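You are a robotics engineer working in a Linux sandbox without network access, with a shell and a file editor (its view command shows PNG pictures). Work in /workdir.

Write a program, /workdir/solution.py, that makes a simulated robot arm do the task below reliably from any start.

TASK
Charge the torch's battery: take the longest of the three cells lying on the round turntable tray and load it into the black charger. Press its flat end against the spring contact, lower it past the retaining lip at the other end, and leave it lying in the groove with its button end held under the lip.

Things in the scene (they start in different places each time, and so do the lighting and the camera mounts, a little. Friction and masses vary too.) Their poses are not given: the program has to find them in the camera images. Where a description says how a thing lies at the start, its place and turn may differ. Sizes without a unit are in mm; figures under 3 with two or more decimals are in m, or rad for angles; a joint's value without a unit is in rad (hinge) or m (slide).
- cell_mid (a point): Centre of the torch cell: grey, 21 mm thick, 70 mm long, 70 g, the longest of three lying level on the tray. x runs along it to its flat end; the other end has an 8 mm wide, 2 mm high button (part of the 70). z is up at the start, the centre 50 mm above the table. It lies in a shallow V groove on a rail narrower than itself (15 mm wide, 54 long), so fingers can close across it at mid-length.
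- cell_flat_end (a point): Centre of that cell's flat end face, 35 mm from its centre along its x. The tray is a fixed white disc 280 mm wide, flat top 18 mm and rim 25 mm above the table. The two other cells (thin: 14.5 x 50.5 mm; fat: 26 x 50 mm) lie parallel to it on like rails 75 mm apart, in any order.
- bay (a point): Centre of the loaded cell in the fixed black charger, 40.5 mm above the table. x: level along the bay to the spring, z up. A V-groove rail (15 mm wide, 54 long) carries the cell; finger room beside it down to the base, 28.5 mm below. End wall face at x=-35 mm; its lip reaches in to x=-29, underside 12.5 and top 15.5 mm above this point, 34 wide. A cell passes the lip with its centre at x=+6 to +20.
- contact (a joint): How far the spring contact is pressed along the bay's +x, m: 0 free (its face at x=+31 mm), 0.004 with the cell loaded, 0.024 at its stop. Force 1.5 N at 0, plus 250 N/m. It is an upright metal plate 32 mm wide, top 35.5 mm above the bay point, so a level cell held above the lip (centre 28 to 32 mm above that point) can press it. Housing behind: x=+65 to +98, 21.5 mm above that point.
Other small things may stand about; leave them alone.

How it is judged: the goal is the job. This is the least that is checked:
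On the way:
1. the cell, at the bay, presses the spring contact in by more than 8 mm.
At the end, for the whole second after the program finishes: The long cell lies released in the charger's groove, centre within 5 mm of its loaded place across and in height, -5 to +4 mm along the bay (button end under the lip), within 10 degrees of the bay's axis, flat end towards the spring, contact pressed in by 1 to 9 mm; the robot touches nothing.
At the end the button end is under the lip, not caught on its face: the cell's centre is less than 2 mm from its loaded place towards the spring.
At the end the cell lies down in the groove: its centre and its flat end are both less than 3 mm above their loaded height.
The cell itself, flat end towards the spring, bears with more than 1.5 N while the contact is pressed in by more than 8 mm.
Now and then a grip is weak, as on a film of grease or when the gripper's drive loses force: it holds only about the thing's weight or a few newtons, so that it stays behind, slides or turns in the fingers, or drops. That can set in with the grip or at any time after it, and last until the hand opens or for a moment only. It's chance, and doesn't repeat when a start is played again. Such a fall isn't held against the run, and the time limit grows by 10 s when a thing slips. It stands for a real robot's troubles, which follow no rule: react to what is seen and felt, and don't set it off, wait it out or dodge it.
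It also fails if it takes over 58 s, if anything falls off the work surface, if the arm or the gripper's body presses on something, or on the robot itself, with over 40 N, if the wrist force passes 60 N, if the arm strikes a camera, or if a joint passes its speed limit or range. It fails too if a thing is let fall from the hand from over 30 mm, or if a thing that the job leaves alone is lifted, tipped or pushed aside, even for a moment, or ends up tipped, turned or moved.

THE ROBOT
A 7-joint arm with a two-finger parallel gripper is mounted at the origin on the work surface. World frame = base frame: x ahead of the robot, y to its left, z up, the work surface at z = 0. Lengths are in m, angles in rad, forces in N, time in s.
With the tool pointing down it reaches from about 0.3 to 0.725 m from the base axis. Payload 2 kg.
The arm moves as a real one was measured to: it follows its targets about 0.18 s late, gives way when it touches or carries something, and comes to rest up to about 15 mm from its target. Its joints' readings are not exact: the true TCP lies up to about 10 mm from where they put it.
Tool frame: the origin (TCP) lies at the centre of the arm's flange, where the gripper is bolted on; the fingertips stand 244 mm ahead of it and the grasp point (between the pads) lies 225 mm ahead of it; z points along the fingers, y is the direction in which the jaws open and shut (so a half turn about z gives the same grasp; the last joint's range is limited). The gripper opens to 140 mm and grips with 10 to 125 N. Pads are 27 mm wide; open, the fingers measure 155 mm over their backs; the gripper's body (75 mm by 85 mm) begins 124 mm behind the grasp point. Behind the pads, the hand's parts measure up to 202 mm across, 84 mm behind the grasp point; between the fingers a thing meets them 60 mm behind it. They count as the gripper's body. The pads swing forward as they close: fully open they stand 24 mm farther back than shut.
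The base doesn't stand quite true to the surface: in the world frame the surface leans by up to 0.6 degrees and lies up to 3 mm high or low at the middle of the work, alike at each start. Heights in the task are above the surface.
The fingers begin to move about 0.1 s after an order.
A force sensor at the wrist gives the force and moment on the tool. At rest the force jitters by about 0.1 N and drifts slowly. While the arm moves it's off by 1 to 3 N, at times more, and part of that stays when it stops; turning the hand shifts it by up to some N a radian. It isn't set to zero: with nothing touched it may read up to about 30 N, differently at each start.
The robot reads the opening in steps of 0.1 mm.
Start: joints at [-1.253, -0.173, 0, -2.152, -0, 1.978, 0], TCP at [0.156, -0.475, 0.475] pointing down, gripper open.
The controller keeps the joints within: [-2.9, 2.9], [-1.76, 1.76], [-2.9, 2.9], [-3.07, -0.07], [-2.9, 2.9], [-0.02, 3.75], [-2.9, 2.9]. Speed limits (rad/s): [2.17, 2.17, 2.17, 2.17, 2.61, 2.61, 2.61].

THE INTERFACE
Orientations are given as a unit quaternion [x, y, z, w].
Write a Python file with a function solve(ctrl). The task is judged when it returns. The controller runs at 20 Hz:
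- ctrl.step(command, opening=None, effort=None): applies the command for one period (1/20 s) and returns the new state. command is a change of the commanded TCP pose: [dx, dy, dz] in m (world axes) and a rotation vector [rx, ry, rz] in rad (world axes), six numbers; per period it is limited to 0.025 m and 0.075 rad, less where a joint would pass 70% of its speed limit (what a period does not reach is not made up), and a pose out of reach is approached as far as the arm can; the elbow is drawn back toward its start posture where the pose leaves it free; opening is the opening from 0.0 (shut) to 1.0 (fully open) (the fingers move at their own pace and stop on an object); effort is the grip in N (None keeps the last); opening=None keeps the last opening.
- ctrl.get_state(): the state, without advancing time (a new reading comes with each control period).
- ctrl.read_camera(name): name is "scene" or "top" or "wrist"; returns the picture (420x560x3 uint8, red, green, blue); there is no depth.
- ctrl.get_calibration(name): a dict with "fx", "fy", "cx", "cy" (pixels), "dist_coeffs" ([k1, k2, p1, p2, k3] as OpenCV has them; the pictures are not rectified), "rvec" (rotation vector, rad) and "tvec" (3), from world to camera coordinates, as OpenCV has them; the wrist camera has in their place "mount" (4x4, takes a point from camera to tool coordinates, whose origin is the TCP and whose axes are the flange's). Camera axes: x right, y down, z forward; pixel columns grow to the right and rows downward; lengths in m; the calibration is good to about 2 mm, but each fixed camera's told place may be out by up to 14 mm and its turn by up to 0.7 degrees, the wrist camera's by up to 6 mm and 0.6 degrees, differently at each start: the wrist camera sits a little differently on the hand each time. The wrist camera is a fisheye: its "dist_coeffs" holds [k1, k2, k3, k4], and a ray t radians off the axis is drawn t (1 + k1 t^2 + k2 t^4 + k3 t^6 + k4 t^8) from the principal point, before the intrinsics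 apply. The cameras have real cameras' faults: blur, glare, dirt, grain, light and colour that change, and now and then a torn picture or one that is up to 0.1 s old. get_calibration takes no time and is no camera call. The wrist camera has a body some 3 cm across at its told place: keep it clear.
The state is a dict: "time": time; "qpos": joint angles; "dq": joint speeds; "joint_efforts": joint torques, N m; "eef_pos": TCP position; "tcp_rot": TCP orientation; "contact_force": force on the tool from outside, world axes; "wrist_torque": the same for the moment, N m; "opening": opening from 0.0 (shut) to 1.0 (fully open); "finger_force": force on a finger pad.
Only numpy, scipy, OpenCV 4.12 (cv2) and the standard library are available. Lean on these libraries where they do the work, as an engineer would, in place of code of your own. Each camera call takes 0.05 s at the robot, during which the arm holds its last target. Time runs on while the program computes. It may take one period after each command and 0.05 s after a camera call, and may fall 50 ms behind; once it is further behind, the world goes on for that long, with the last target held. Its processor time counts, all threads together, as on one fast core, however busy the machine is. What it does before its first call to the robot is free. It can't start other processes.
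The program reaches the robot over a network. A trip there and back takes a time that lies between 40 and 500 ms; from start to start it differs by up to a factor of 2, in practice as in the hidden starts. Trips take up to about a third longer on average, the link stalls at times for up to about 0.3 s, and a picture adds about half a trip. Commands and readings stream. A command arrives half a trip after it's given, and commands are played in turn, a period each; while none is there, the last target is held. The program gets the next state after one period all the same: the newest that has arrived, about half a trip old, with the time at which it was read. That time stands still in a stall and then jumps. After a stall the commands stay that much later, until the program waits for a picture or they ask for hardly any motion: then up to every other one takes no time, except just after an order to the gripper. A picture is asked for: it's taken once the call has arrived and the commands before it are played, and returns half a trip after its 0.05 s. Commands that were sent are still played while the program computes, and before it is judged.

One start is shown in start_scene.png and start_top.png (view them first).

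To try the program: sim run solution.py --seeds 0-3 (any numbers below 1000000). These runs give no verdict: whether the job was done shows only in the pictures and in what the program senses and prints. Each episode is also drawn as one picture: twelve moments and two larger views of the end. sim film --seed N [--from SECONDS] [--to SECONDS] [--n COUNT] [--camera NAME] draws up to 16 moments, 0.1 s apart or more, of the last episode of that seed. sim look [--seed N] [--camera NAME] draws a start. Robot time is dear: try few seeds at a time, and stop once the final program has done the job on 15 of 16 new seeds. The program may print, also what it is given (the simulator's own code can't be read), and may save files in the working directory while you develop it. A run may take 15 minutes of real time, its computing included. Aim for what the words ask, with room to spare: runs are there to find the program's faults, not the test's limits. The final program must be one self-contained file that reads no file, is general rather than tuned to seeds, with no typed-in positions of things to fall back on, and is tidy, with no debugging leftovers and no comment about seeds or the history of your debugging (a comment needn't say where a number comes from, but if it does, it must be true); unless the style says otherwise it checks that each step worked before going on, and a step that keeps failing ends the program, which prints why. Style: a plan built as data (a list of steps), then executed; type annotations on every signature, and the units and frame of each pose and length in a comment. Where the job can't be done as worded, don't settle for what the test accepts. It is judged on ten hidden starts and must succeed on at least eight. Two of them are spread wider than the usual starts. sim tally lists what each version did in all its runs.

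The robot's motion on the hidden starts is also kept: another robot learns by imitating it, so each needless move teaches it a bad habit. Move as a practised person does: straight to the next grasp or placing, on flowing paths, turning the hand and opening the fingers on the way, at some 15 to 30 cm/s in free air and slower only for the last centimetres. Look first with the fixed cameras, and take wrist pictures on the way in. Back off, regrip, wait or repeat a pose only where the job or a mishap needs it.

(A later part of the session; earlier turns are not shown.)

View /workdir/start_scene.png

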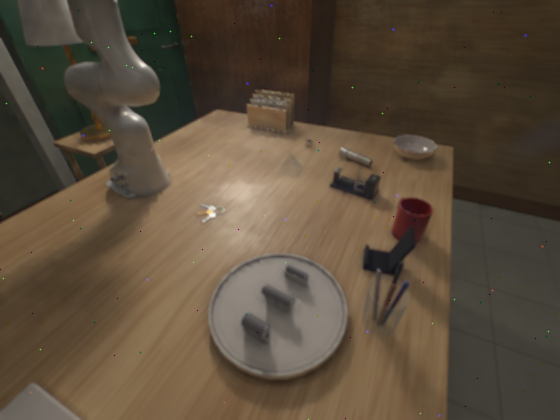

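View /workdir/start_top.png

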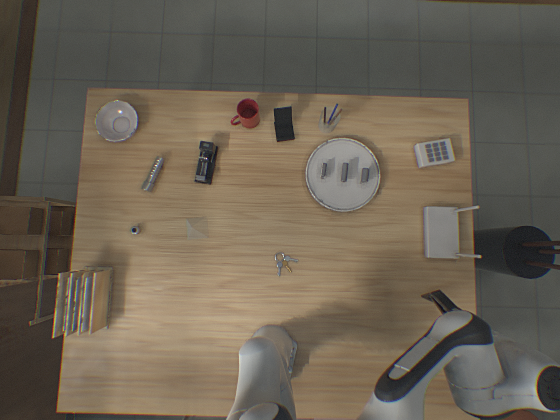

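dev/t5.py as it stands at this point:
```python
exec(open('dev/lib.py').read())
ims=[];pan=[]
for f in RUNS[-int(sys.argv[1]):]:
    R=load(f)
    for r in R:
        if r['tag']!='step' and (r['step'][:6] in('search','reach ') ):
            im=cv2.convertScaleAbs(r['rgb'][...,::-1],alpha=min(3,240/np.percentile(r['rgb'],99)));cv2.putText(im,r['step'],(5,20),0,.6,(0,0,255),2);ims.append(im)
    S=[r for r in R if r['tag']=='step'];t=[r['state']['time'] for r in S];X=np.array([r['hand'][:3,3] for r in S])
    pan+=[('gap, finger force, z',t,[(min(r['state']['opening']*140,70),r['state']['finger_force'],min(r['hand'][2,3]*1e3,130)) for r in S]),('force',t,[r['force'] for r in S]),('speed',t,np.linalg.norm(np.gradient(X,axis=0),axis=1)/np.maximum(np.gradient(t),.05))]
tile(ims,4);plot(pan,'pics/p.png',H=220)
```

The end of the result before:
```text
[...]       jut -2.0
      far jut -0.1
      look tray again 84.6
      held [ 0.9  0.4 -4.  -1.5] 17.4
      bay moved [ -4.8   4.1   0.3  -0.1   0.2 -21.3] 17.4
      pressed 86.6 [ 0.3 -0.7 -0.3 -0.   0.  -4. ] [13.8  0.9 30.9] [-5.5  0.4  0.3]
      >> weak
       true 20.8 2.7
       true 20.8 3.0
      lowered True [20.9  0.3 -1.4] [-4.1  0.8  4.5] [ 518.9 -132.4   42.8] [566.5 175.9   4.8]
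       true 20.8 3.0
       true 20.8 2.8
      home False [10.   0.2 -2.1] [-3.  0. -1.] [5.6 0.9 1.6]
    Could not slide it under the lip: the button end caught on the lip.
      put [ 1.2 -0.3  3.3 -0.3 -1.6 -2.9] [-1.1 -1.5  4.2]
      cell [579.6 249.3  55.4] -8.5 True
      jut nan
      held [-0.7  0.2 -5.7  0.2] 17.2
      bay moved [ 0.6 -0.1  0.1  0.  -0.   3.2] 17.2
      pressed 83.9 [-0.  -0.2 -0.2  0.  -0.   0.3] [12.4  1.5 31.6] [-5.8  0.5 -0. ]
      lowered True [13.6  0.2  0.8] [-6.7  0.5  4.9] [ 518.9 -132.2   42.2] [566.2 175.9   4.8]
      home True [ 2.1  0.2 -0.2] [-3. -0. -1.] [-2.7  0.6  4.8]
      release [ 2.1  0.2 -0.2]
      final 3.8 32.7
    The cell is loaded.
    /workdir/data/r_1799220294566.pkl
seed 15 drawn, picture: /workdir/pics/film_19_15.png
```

```bash
cd /workdir; sim film --seed 14 --from 12 --to 23 --n 16 --camera wrist; sim film --seed 14 --from 23 --to 44 --n 16 --camera wrist; python3 dev/t5.py 2
```

```text
picture: /workdir/pics/part_0_14.png
picture: /workdir/pics/part_1_14.png
```

View /workdir/pics/part_0_14.png

View /workdir/pics/part_1_14.png

View /workdir/pics/m.png

View /workdir/pics/p.png

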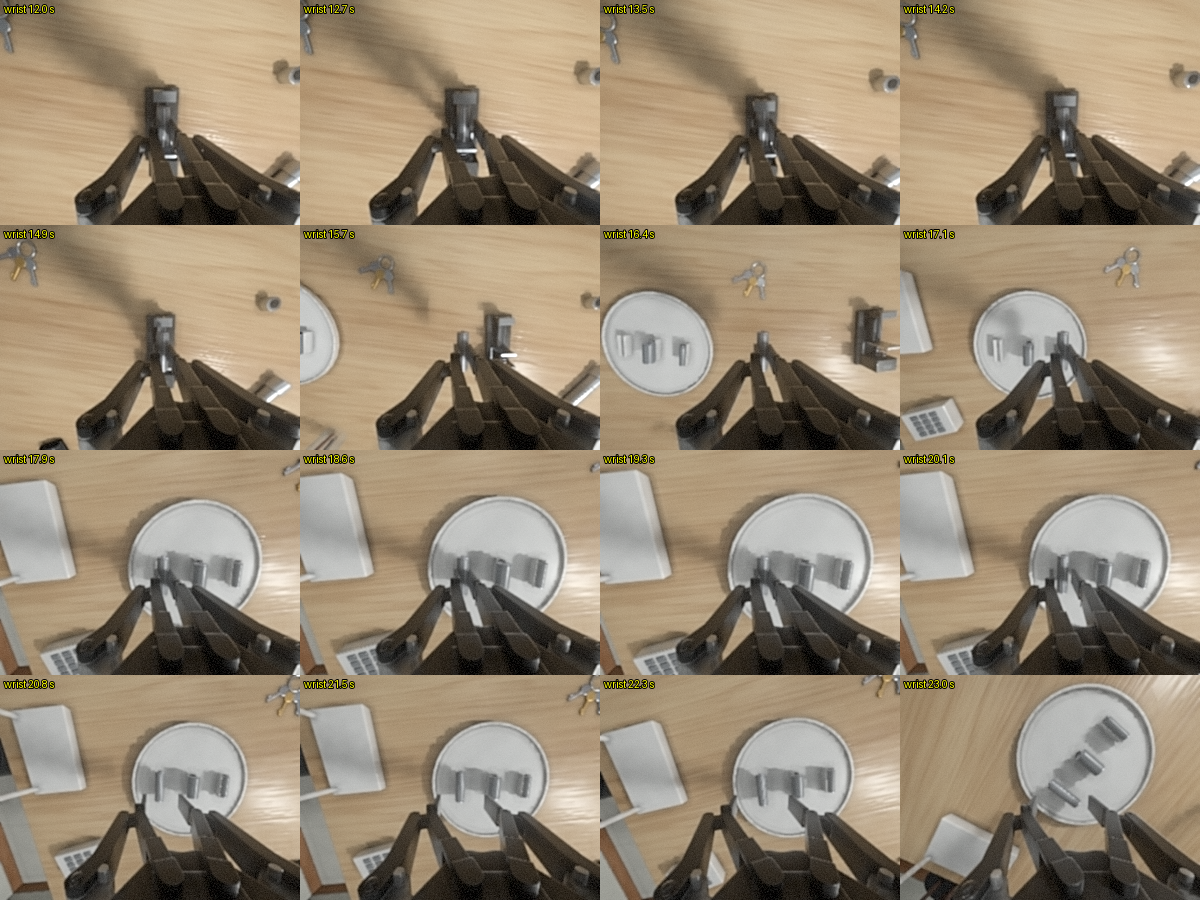

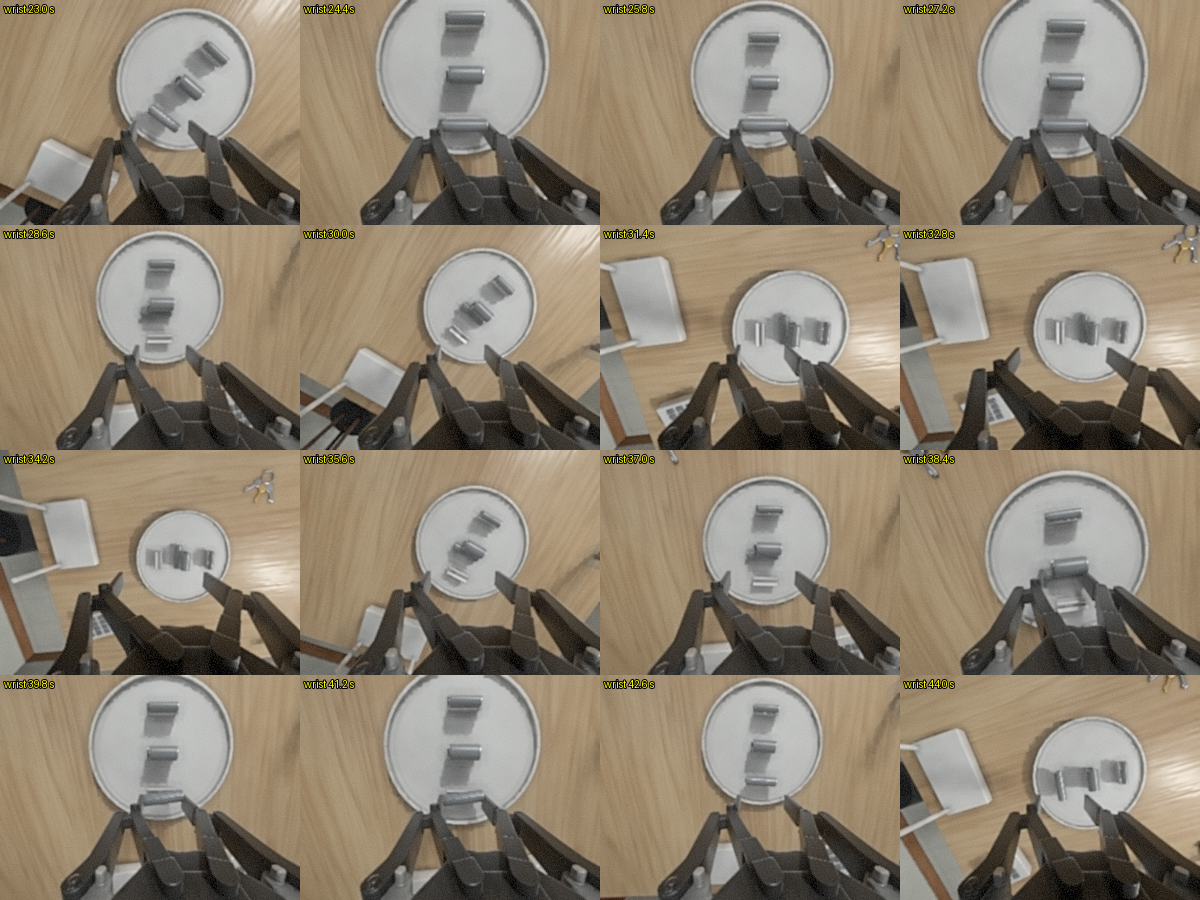

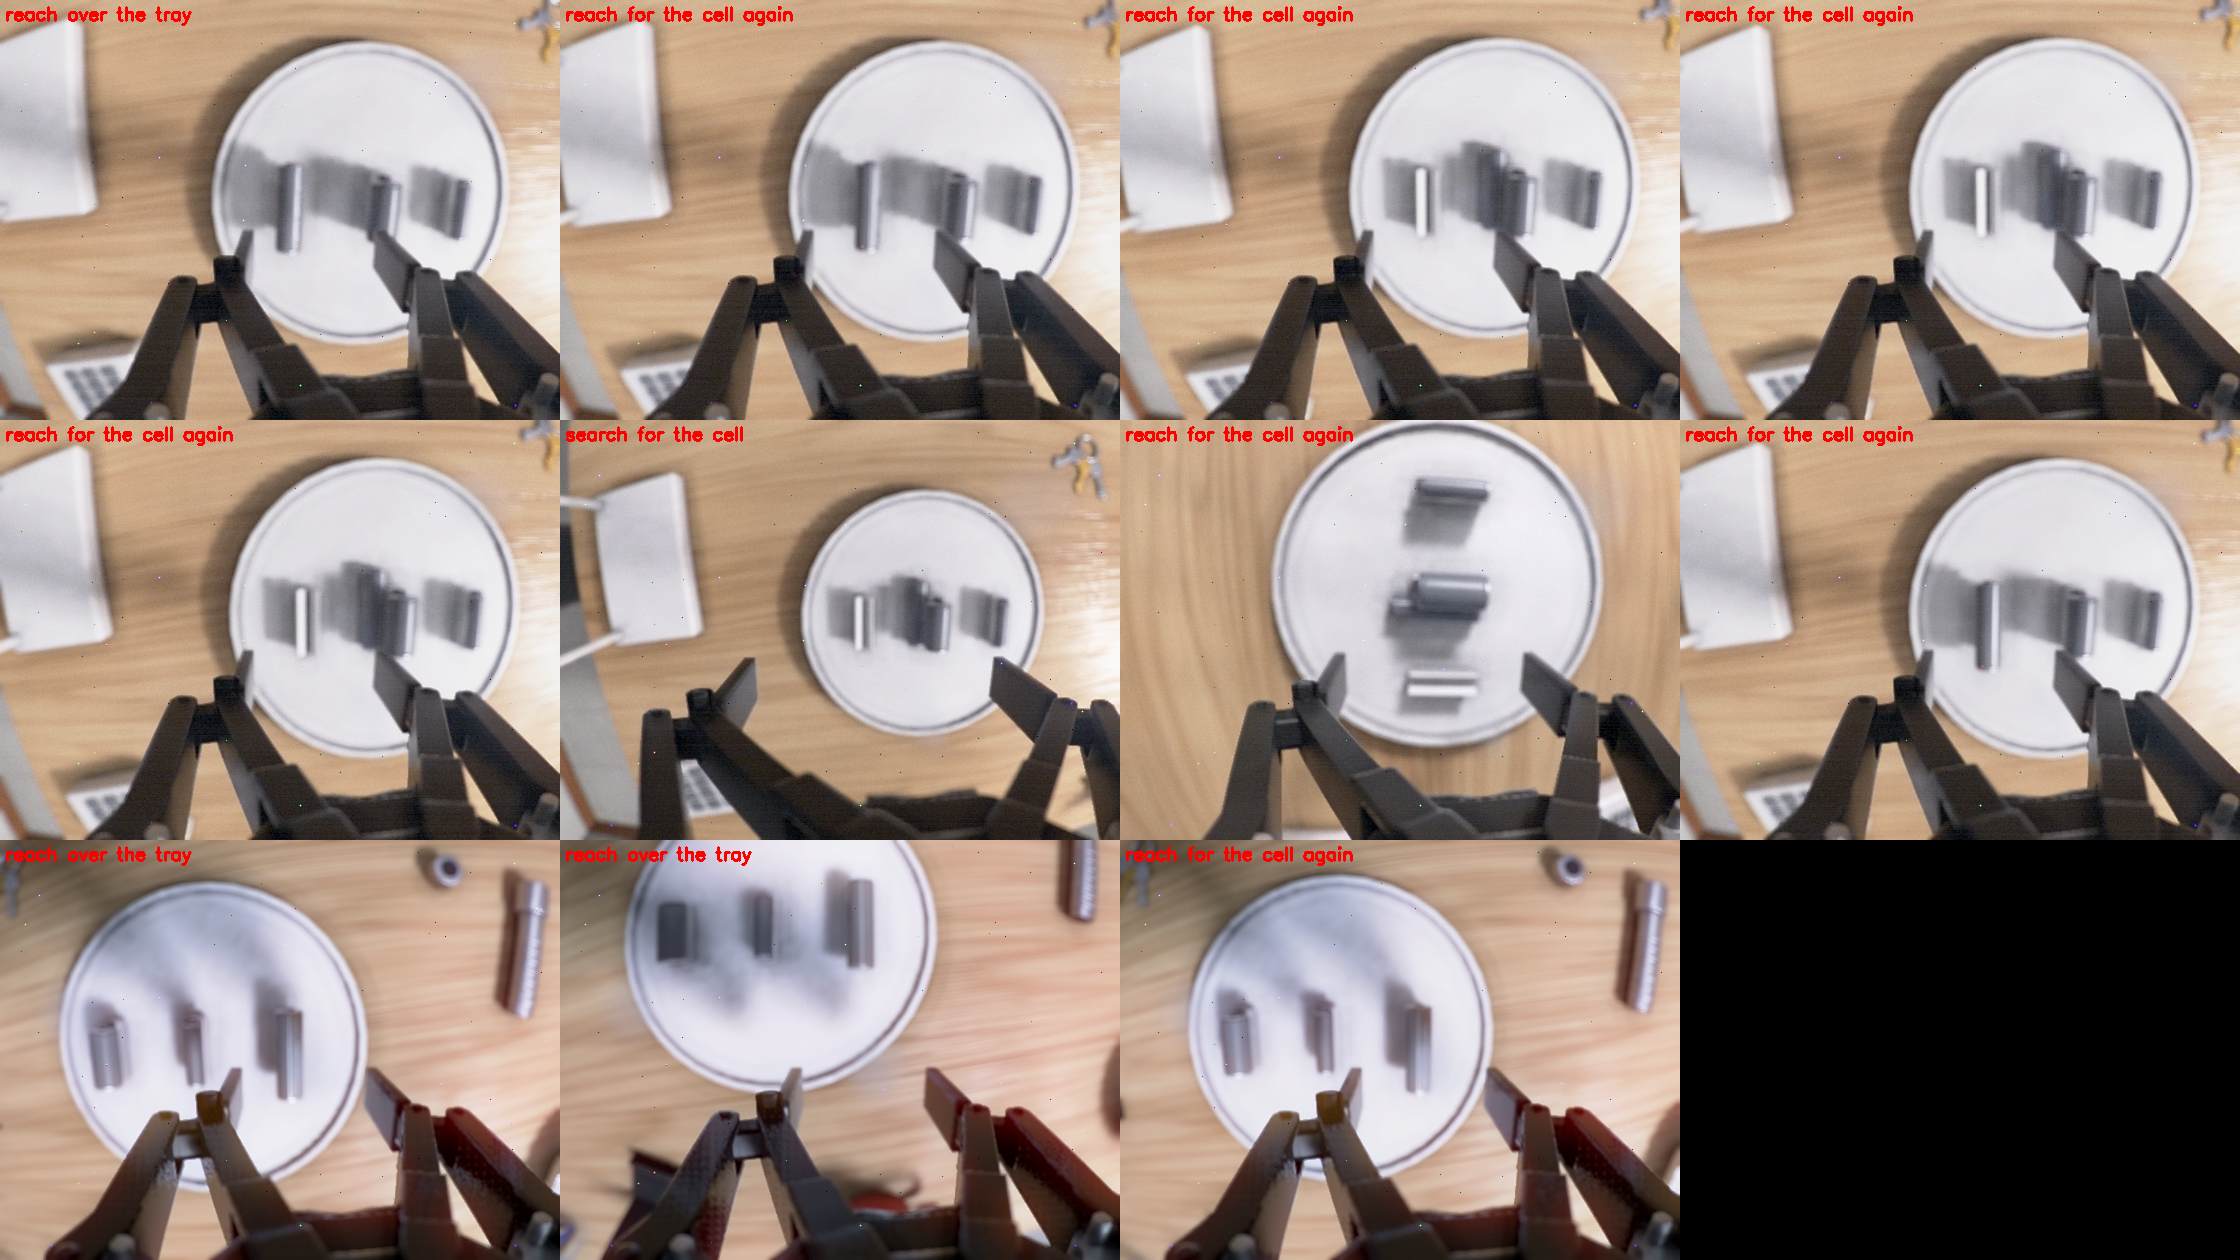

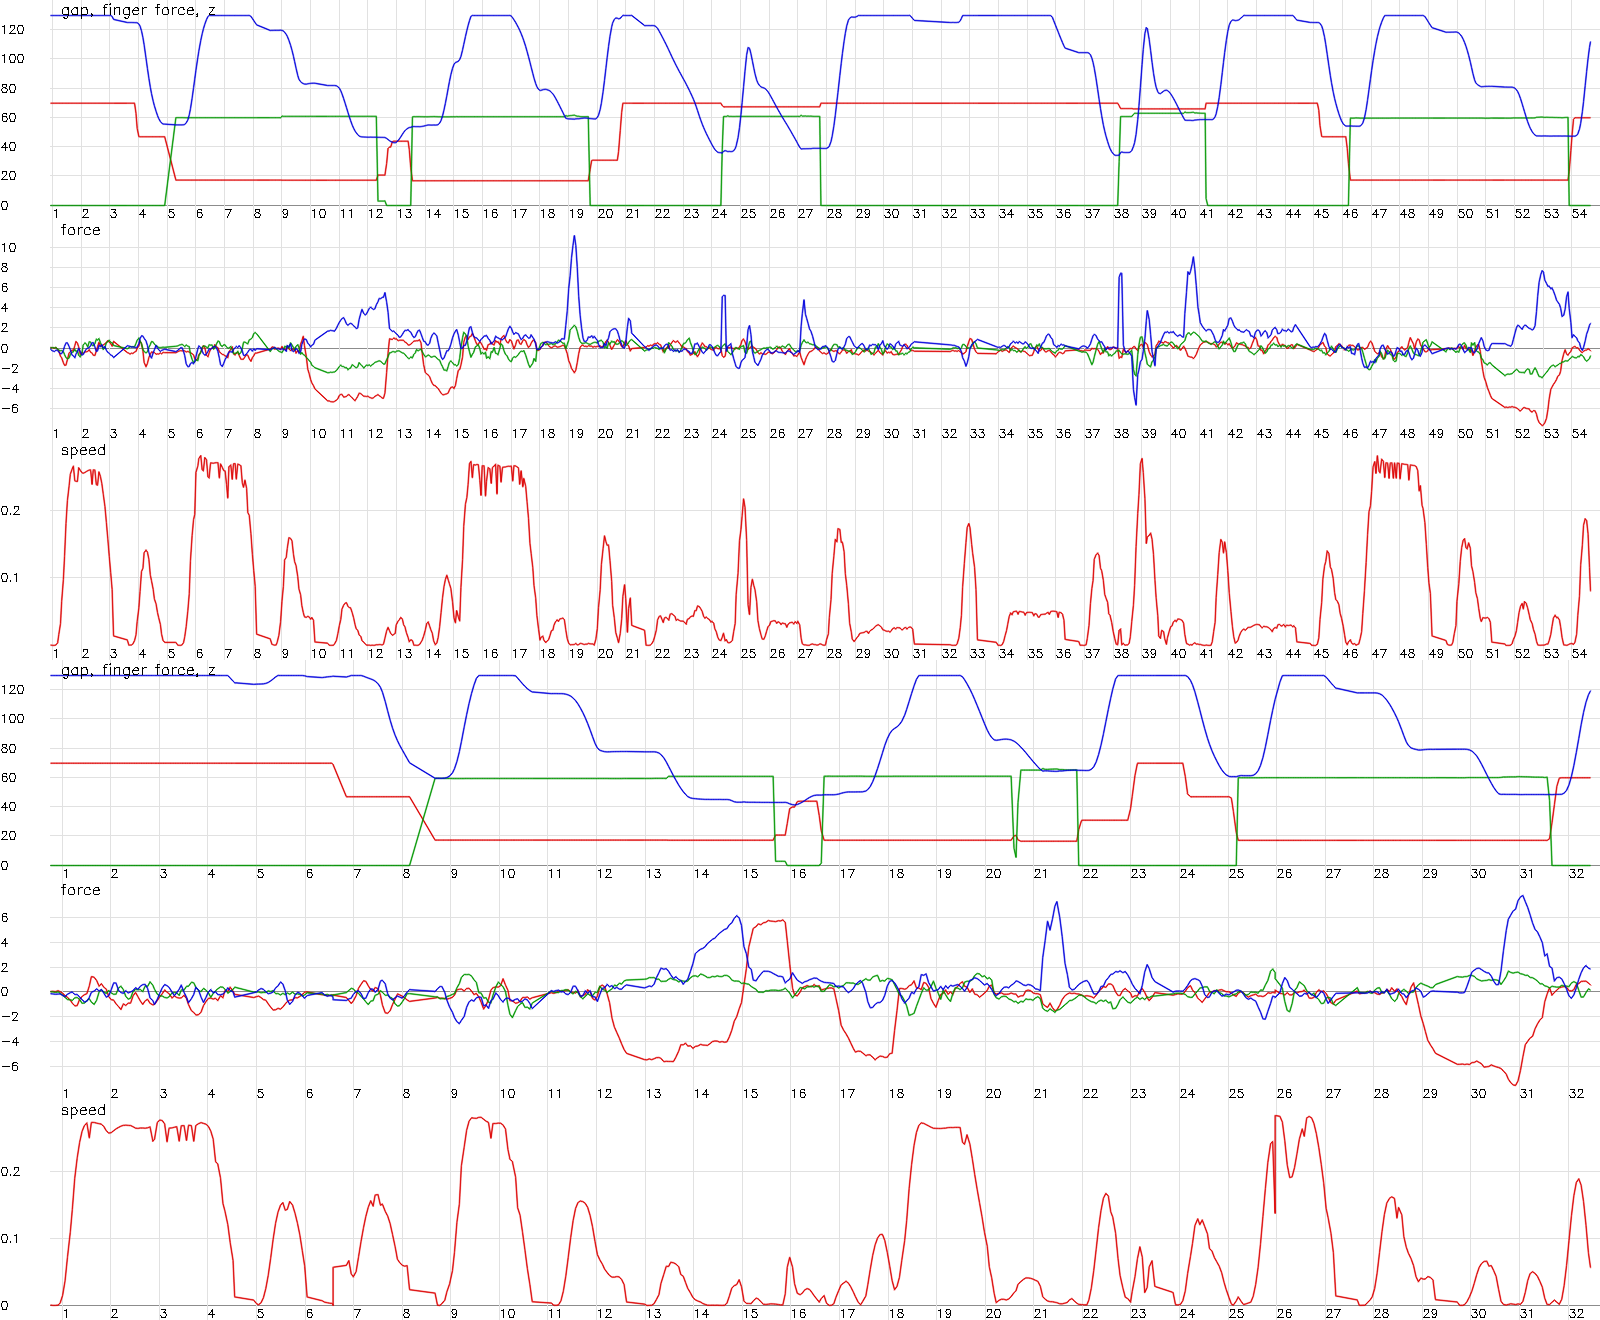

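```bash
cd /workdir; sim tally | tail -8; cat > dev/t7.py <<'E'
exec(open('dev/lib.py').read())
def onrail(v,img,rail):
    E=cell_edges(eye_in(v,rail));best=[]
    for dx in np.arange(-24,25,1.5):
        W=E.placed(rail@pose((dx*MM,0,0)));px,nr=in_picture(v,W);c=contrast(img,px[:,None]+np.array([-1,0,1])[:,None]*nr[:,None],nr)*v.sees(W.points)[:,None]
        g=[c[a:b].mean(0).max() for a,b in((0,16),(16,32),(32,39),(39,46))];best.append((np.mean(g),dx,np.round(g,2)))
    return max(best,key=lambda b:b[0])
for f in RUNS:
    R=load(f);W=[r for r in R if r['tag']=='wrist']
    for i,r in enumerate(W[:-1]):
        if r['step'][:5] not in('reach','searc'): continue
        v=r['v'];T=Tray(*W[i+1]['tray']);rail=T.frame@rail_place(0,T.slots[0])
        if apart(rail,v.camera)>.2: continue
        m=cv2.morphologyEx(v.grey,cv2.MORPH_OPEN,np.ones((7,7)))
        fr=[measure_cell(v,im,rail) for im in(v.grey,m)]
        s=onrail(v,v.grey,rail);print(f[-10:-4],r['step'][:10],round(s[0],2),s[1:],'free',[(round(x[1],2),((inv(rail)@x[0])[:2,3]*1e3).round(1)) for x in fr])
E
python3 dev/t7.py
```

```text
version 3, dev/nominal.py: 3 runs, on seeds 1-3; peak wrist force 10 N, highest fall 0 mm, largest shift of a thing to be left alone 0 mm
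version 4, dev/dbg.py: 4 runs, on seeds 4-7; peak wrist force 10 N, highest fall 0 mm, largest shift of a thing to be left alone 0 mm
version 5, dev/dbg.py: 6 runs, on seeds 9,11,13,18,22,39; peak wrist force 2 N, highest fall 0 mm, largest shift of a thing to be left alone 0 mm
version 6, dev/dbg.py: 1 runs, on seeds 10; peak wrist force 11 N, highest fall 36 mm, largest shift of a thing to be left alone 2 mm
version 7, dev/dbg.py: 1 runs, on seeds 12; peak wrist force 8 N, highest fall 36 mm, largest shift of a thing to be left alone 0 mm
version 8, dev/dbg.py: 1 runs, on seeds 14; peak wrist force 11 N, highest fall 12 mm, largest shift of a thing to be left alone 0 mm
version 9, dev/dbg.py: 1 runs, on seeds 15; peak wrist force 11 N, highest fall 0 mm, largest shift of a thing to be left alone 0 mm
The program as it stands hasn't run.
566458 reach over 0.39 (np.float64(-3.0), array([0.36, 0.41, 0.22, 0.58], dtype=float32)) free [(np.float64(0.35), array([-2.3,  0.3])), (np.float64(0.35), array([-1.9,  0.5]))]
578942 reach over 0.52 (np.float64(0.0), array([0.58, 0.43, 0.46, 0.63], dtype=float32)) free [(np.float64(0.45), array([-0.7, -0. ])), (np.float64(0.45), array([-0.7, -0. ]))]
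578942 reach for  0.51 (np.float64(-3.0), array([0.55, 0.41, 0.42, 0.66], dtype=float32)) free [(np.float64(0.46), array([-2.2, -0.4])), (np.float64(0.46), array([-2.1, -0.4]))]
580321 reach over 0.49 (np.float64(-1.5), array([0.5 , 0.32, 0.47, 0.67], dtype=float32)) free [(np.float64(0.45), array([-1.5, -0.1])), (np.float64(0.45), array([-1.5, -0.1]))]
580321 reach for  0.5 (np.float64(1.5), array([0.52, 0.36, 0.46, 0.66], dtype=float32)) free [(np.float64(0.46), array([0.7, 0.4])), (np.float64(0.45), array([0.6, 0.4]))]
585191 reach over 0.52 (np.float64(-1.5), array([0.54, 0.48, 0.5 , 0.58], dtype=float32)) free [(np.float64(0.49), array([-1. ,  0.2])), (np.float64(0.49), array([-1. ,  0.2]))]
585191 reach for  0.5 (np.float64(0.0), array([0.46, 0.51, 0.43, 0.6 ], dtype=float32)) free [(np.float64(0.47), array([0.6, 0.6])), (np.float64(0.47), array([0.5, 0.6]))]
670180 reach over 0.38 (np.float64(-1.5), array([0.39, 0.42, 0.42, 0.31], dtype=float32)) free [(np.float64(0.35), array([-1.8,  0. ])), (np.float64(0.36), array([-2. ,  0.1]))]
690118 reach over 0.46 (np.float64(0.0), array([0.44, 0.46, 0.29, 0.63], dtype=float32)) free [(np.float64(0.44), array([-0.9, -0.3])), (np.float64(0.43), array([-1. , -0.3]))]
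709709 reach over 0.4 (np.float64(-1.5), array([0.5 , 0.31, 0.35, 0.44], dtype=float32)) free [(np.float64(0.38), array([-0.9,  0.6])), (np.float64(0.38), array([-0.9,  0.6]))]
730489 reach over 0.41 (np.float64(-1.5), array([0.42, 0.28, 0.39, 0.56], dtype=float32)) free [(np.float64(0.38), array([-0.9,  0.4])), (np.float64(0.38), array([-1. ,  0.4]))]
751186 reach over 0.46 (np.float64(-1.5), array([0.51, 0.28, 0.38, 0.67], dtype=float32)) free [(np.float64(0.43), array([-0.8,  0.2])), (np.float64(0.43), array([-0.8,  0.2]))]
769121 reach over 0.45 (np.float64(0.0), array([0.49, 0.42, 0.34, 0.57], dtype=float32)) free [(np.float64(0.44), array([-1. ,  0.2])), (np.float64(0.44), array([-0.9,  0.2]))]
962510 reach over 0.41 (np.float64(-1.5), array([0.46, 0.33, 0.39, 0.45], dtype=float32)) free [(np.float64(0.36), array([-2. ,  0.2])), (np.float64(0.36), array([-1.9,  0.2]))]
962510 reach for  0.44 (np.float64(0.0), array([0.46, 0.4 , 0.4 , 0.49], dtype=float32)) free [(np.float64(0.4), array([-0. ,  0.5])), (np.float64(0.39), array([0. , 0.5]))]
962510 reach for  0.44 (np.float64(1.5), array([0.29, 0.46, 0.58, 0.43], dtype=float32)) free [(np.float64(0.4), array([1.6, 1. ])), (np.float64(0.4), array([1.6, 1. ]))]
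005844 reach over 0.51 (np.float64(-1.5), array([0.55, 0.68, 0.29, 0.54], dtype=float32)) free [(np.float64(0.46), array([-1.8, -0. ])), (np.float64(0.47), array([-1.8, -0. ]))]
005844 search for 0.2 (np.float64(-13.5), array([0.38, 0.06, 0.23, 0.13], dtype=float32)) free [(np.float64(0.25), array([-14.1,  -3.4])), (np.float64(0.22), array([-13.2,  -2.1]))]
005844 reach for  0.1 (np.float64(-10.5), array([0.02, 0.22, 0.13, 0.03], dtype=float32)) free [(np.float64(0.21), array([-8.8, 16.7])), (np.float64(0.21), array([-8.8, 16.7]))]
005844 reach for  0.09 (np.float64(1.5), array([0.01, 0.21, 0.08, 0.07], dtype=float32)) free [(np.float64(0.18), array([ 4. , 15.8])), (np.float64(0.18), array([ 4.1, 15.8]))]
222349 reach over 0.35 (np.float64(-1.5), array([0.47, 0.12, 0.43, 0.39], dtype=float32)) free [(np.float64(0.37), array([-0.2, -7.5])), (np.float64(0.34), array([-1.3, -8.2]))]
222349 reach for  0.32 (np.float64(-3.0), array([ 0.37, -0.01,  0.49,  0.41], dtype=float32)) free [(np.float64(0.32), array([-0.5, -9.8])), (np.float64(0.33), array([-0.9, -9.6]))]
222349 reach for  0.03 (np.float64(0.0), array([-0.06, -0.13,  0.3 ,  0.02], dtype=float32)) free [(np.float64(0.25), array([ -3.5, -19.5])), (np.float64(0.25), array([ -3.4, -19.4]))]
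222349 reach for  0.03 (np.float64(0.0), array([-0.08, -0.12,  0.29,  0.01], dtype=float32)) free [(np.float64(0.25), array([ -3.3, -19.4])), (np.float64(0.25), array([ -3.4, -19.5]))]
222349 reach for  0.04 (np.float64(1.5), array([-0.07, -0.12,  0.33,  0.01], dtype=float32)) free [(np.float64(0.25), array([ -3.7, -19.3])), (np.float64(0.25), array([ -3.4, -19.5]))]
222349 search for 0.12 (np.float64(0.0), array([ 0.1 , -0.  ,  0.36,  0.02], dtype=float32)) free [(np.float64(0.27), array([ -5.8, -18. ])), (np.float64(0.26), array([ -5.4, -18.5]))]
222349 reach for  0.25 (np.float64(1.5), array([0.07, 0.52, 0.38, 0.02], dtype=float32)) free [(np.float64(0.25), array([ 0.5, -1.2])), (np.float64(0.25), array([ 0.5, -1.2]))]
222349 reach for  0.35 (np.float64(-1.5), array([0.39, 0.09, 0.48, 0.42], dtype=float32)) free [(np.float64(0.4), array([-1.2, -6.4])), (np.float64(0.36), array([-1.4, -6.9]))]
294566 reach over 0.33 (np.float64(-1.5), array([0.27, 0.49, 0.25, 0.3 ], dtype=float32)) free [(np.float64(0.31), array([-24.6, -13.5])), (np.float64(0.31), array([-24.6, -13.5]))]
294566 reach over 0.4 (np.float64(0.0), array([0.23, 0.55, 0.53, 0.29], dtype=float32)) free [(np.float64(0.37), array([-0.8, -0.2])), (np.float64(0.37), array([-0.6, -0.3]))]
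294566 reach for  0.31 (np.float64(1.5), array([0.23, 0.38, 0.38, 0.24], dtype=float32)) free [(np.float64(0.29), array([ 0.8, -1.2])), (np.float64(0.3), array([ 0.7, -1.2]))]
```

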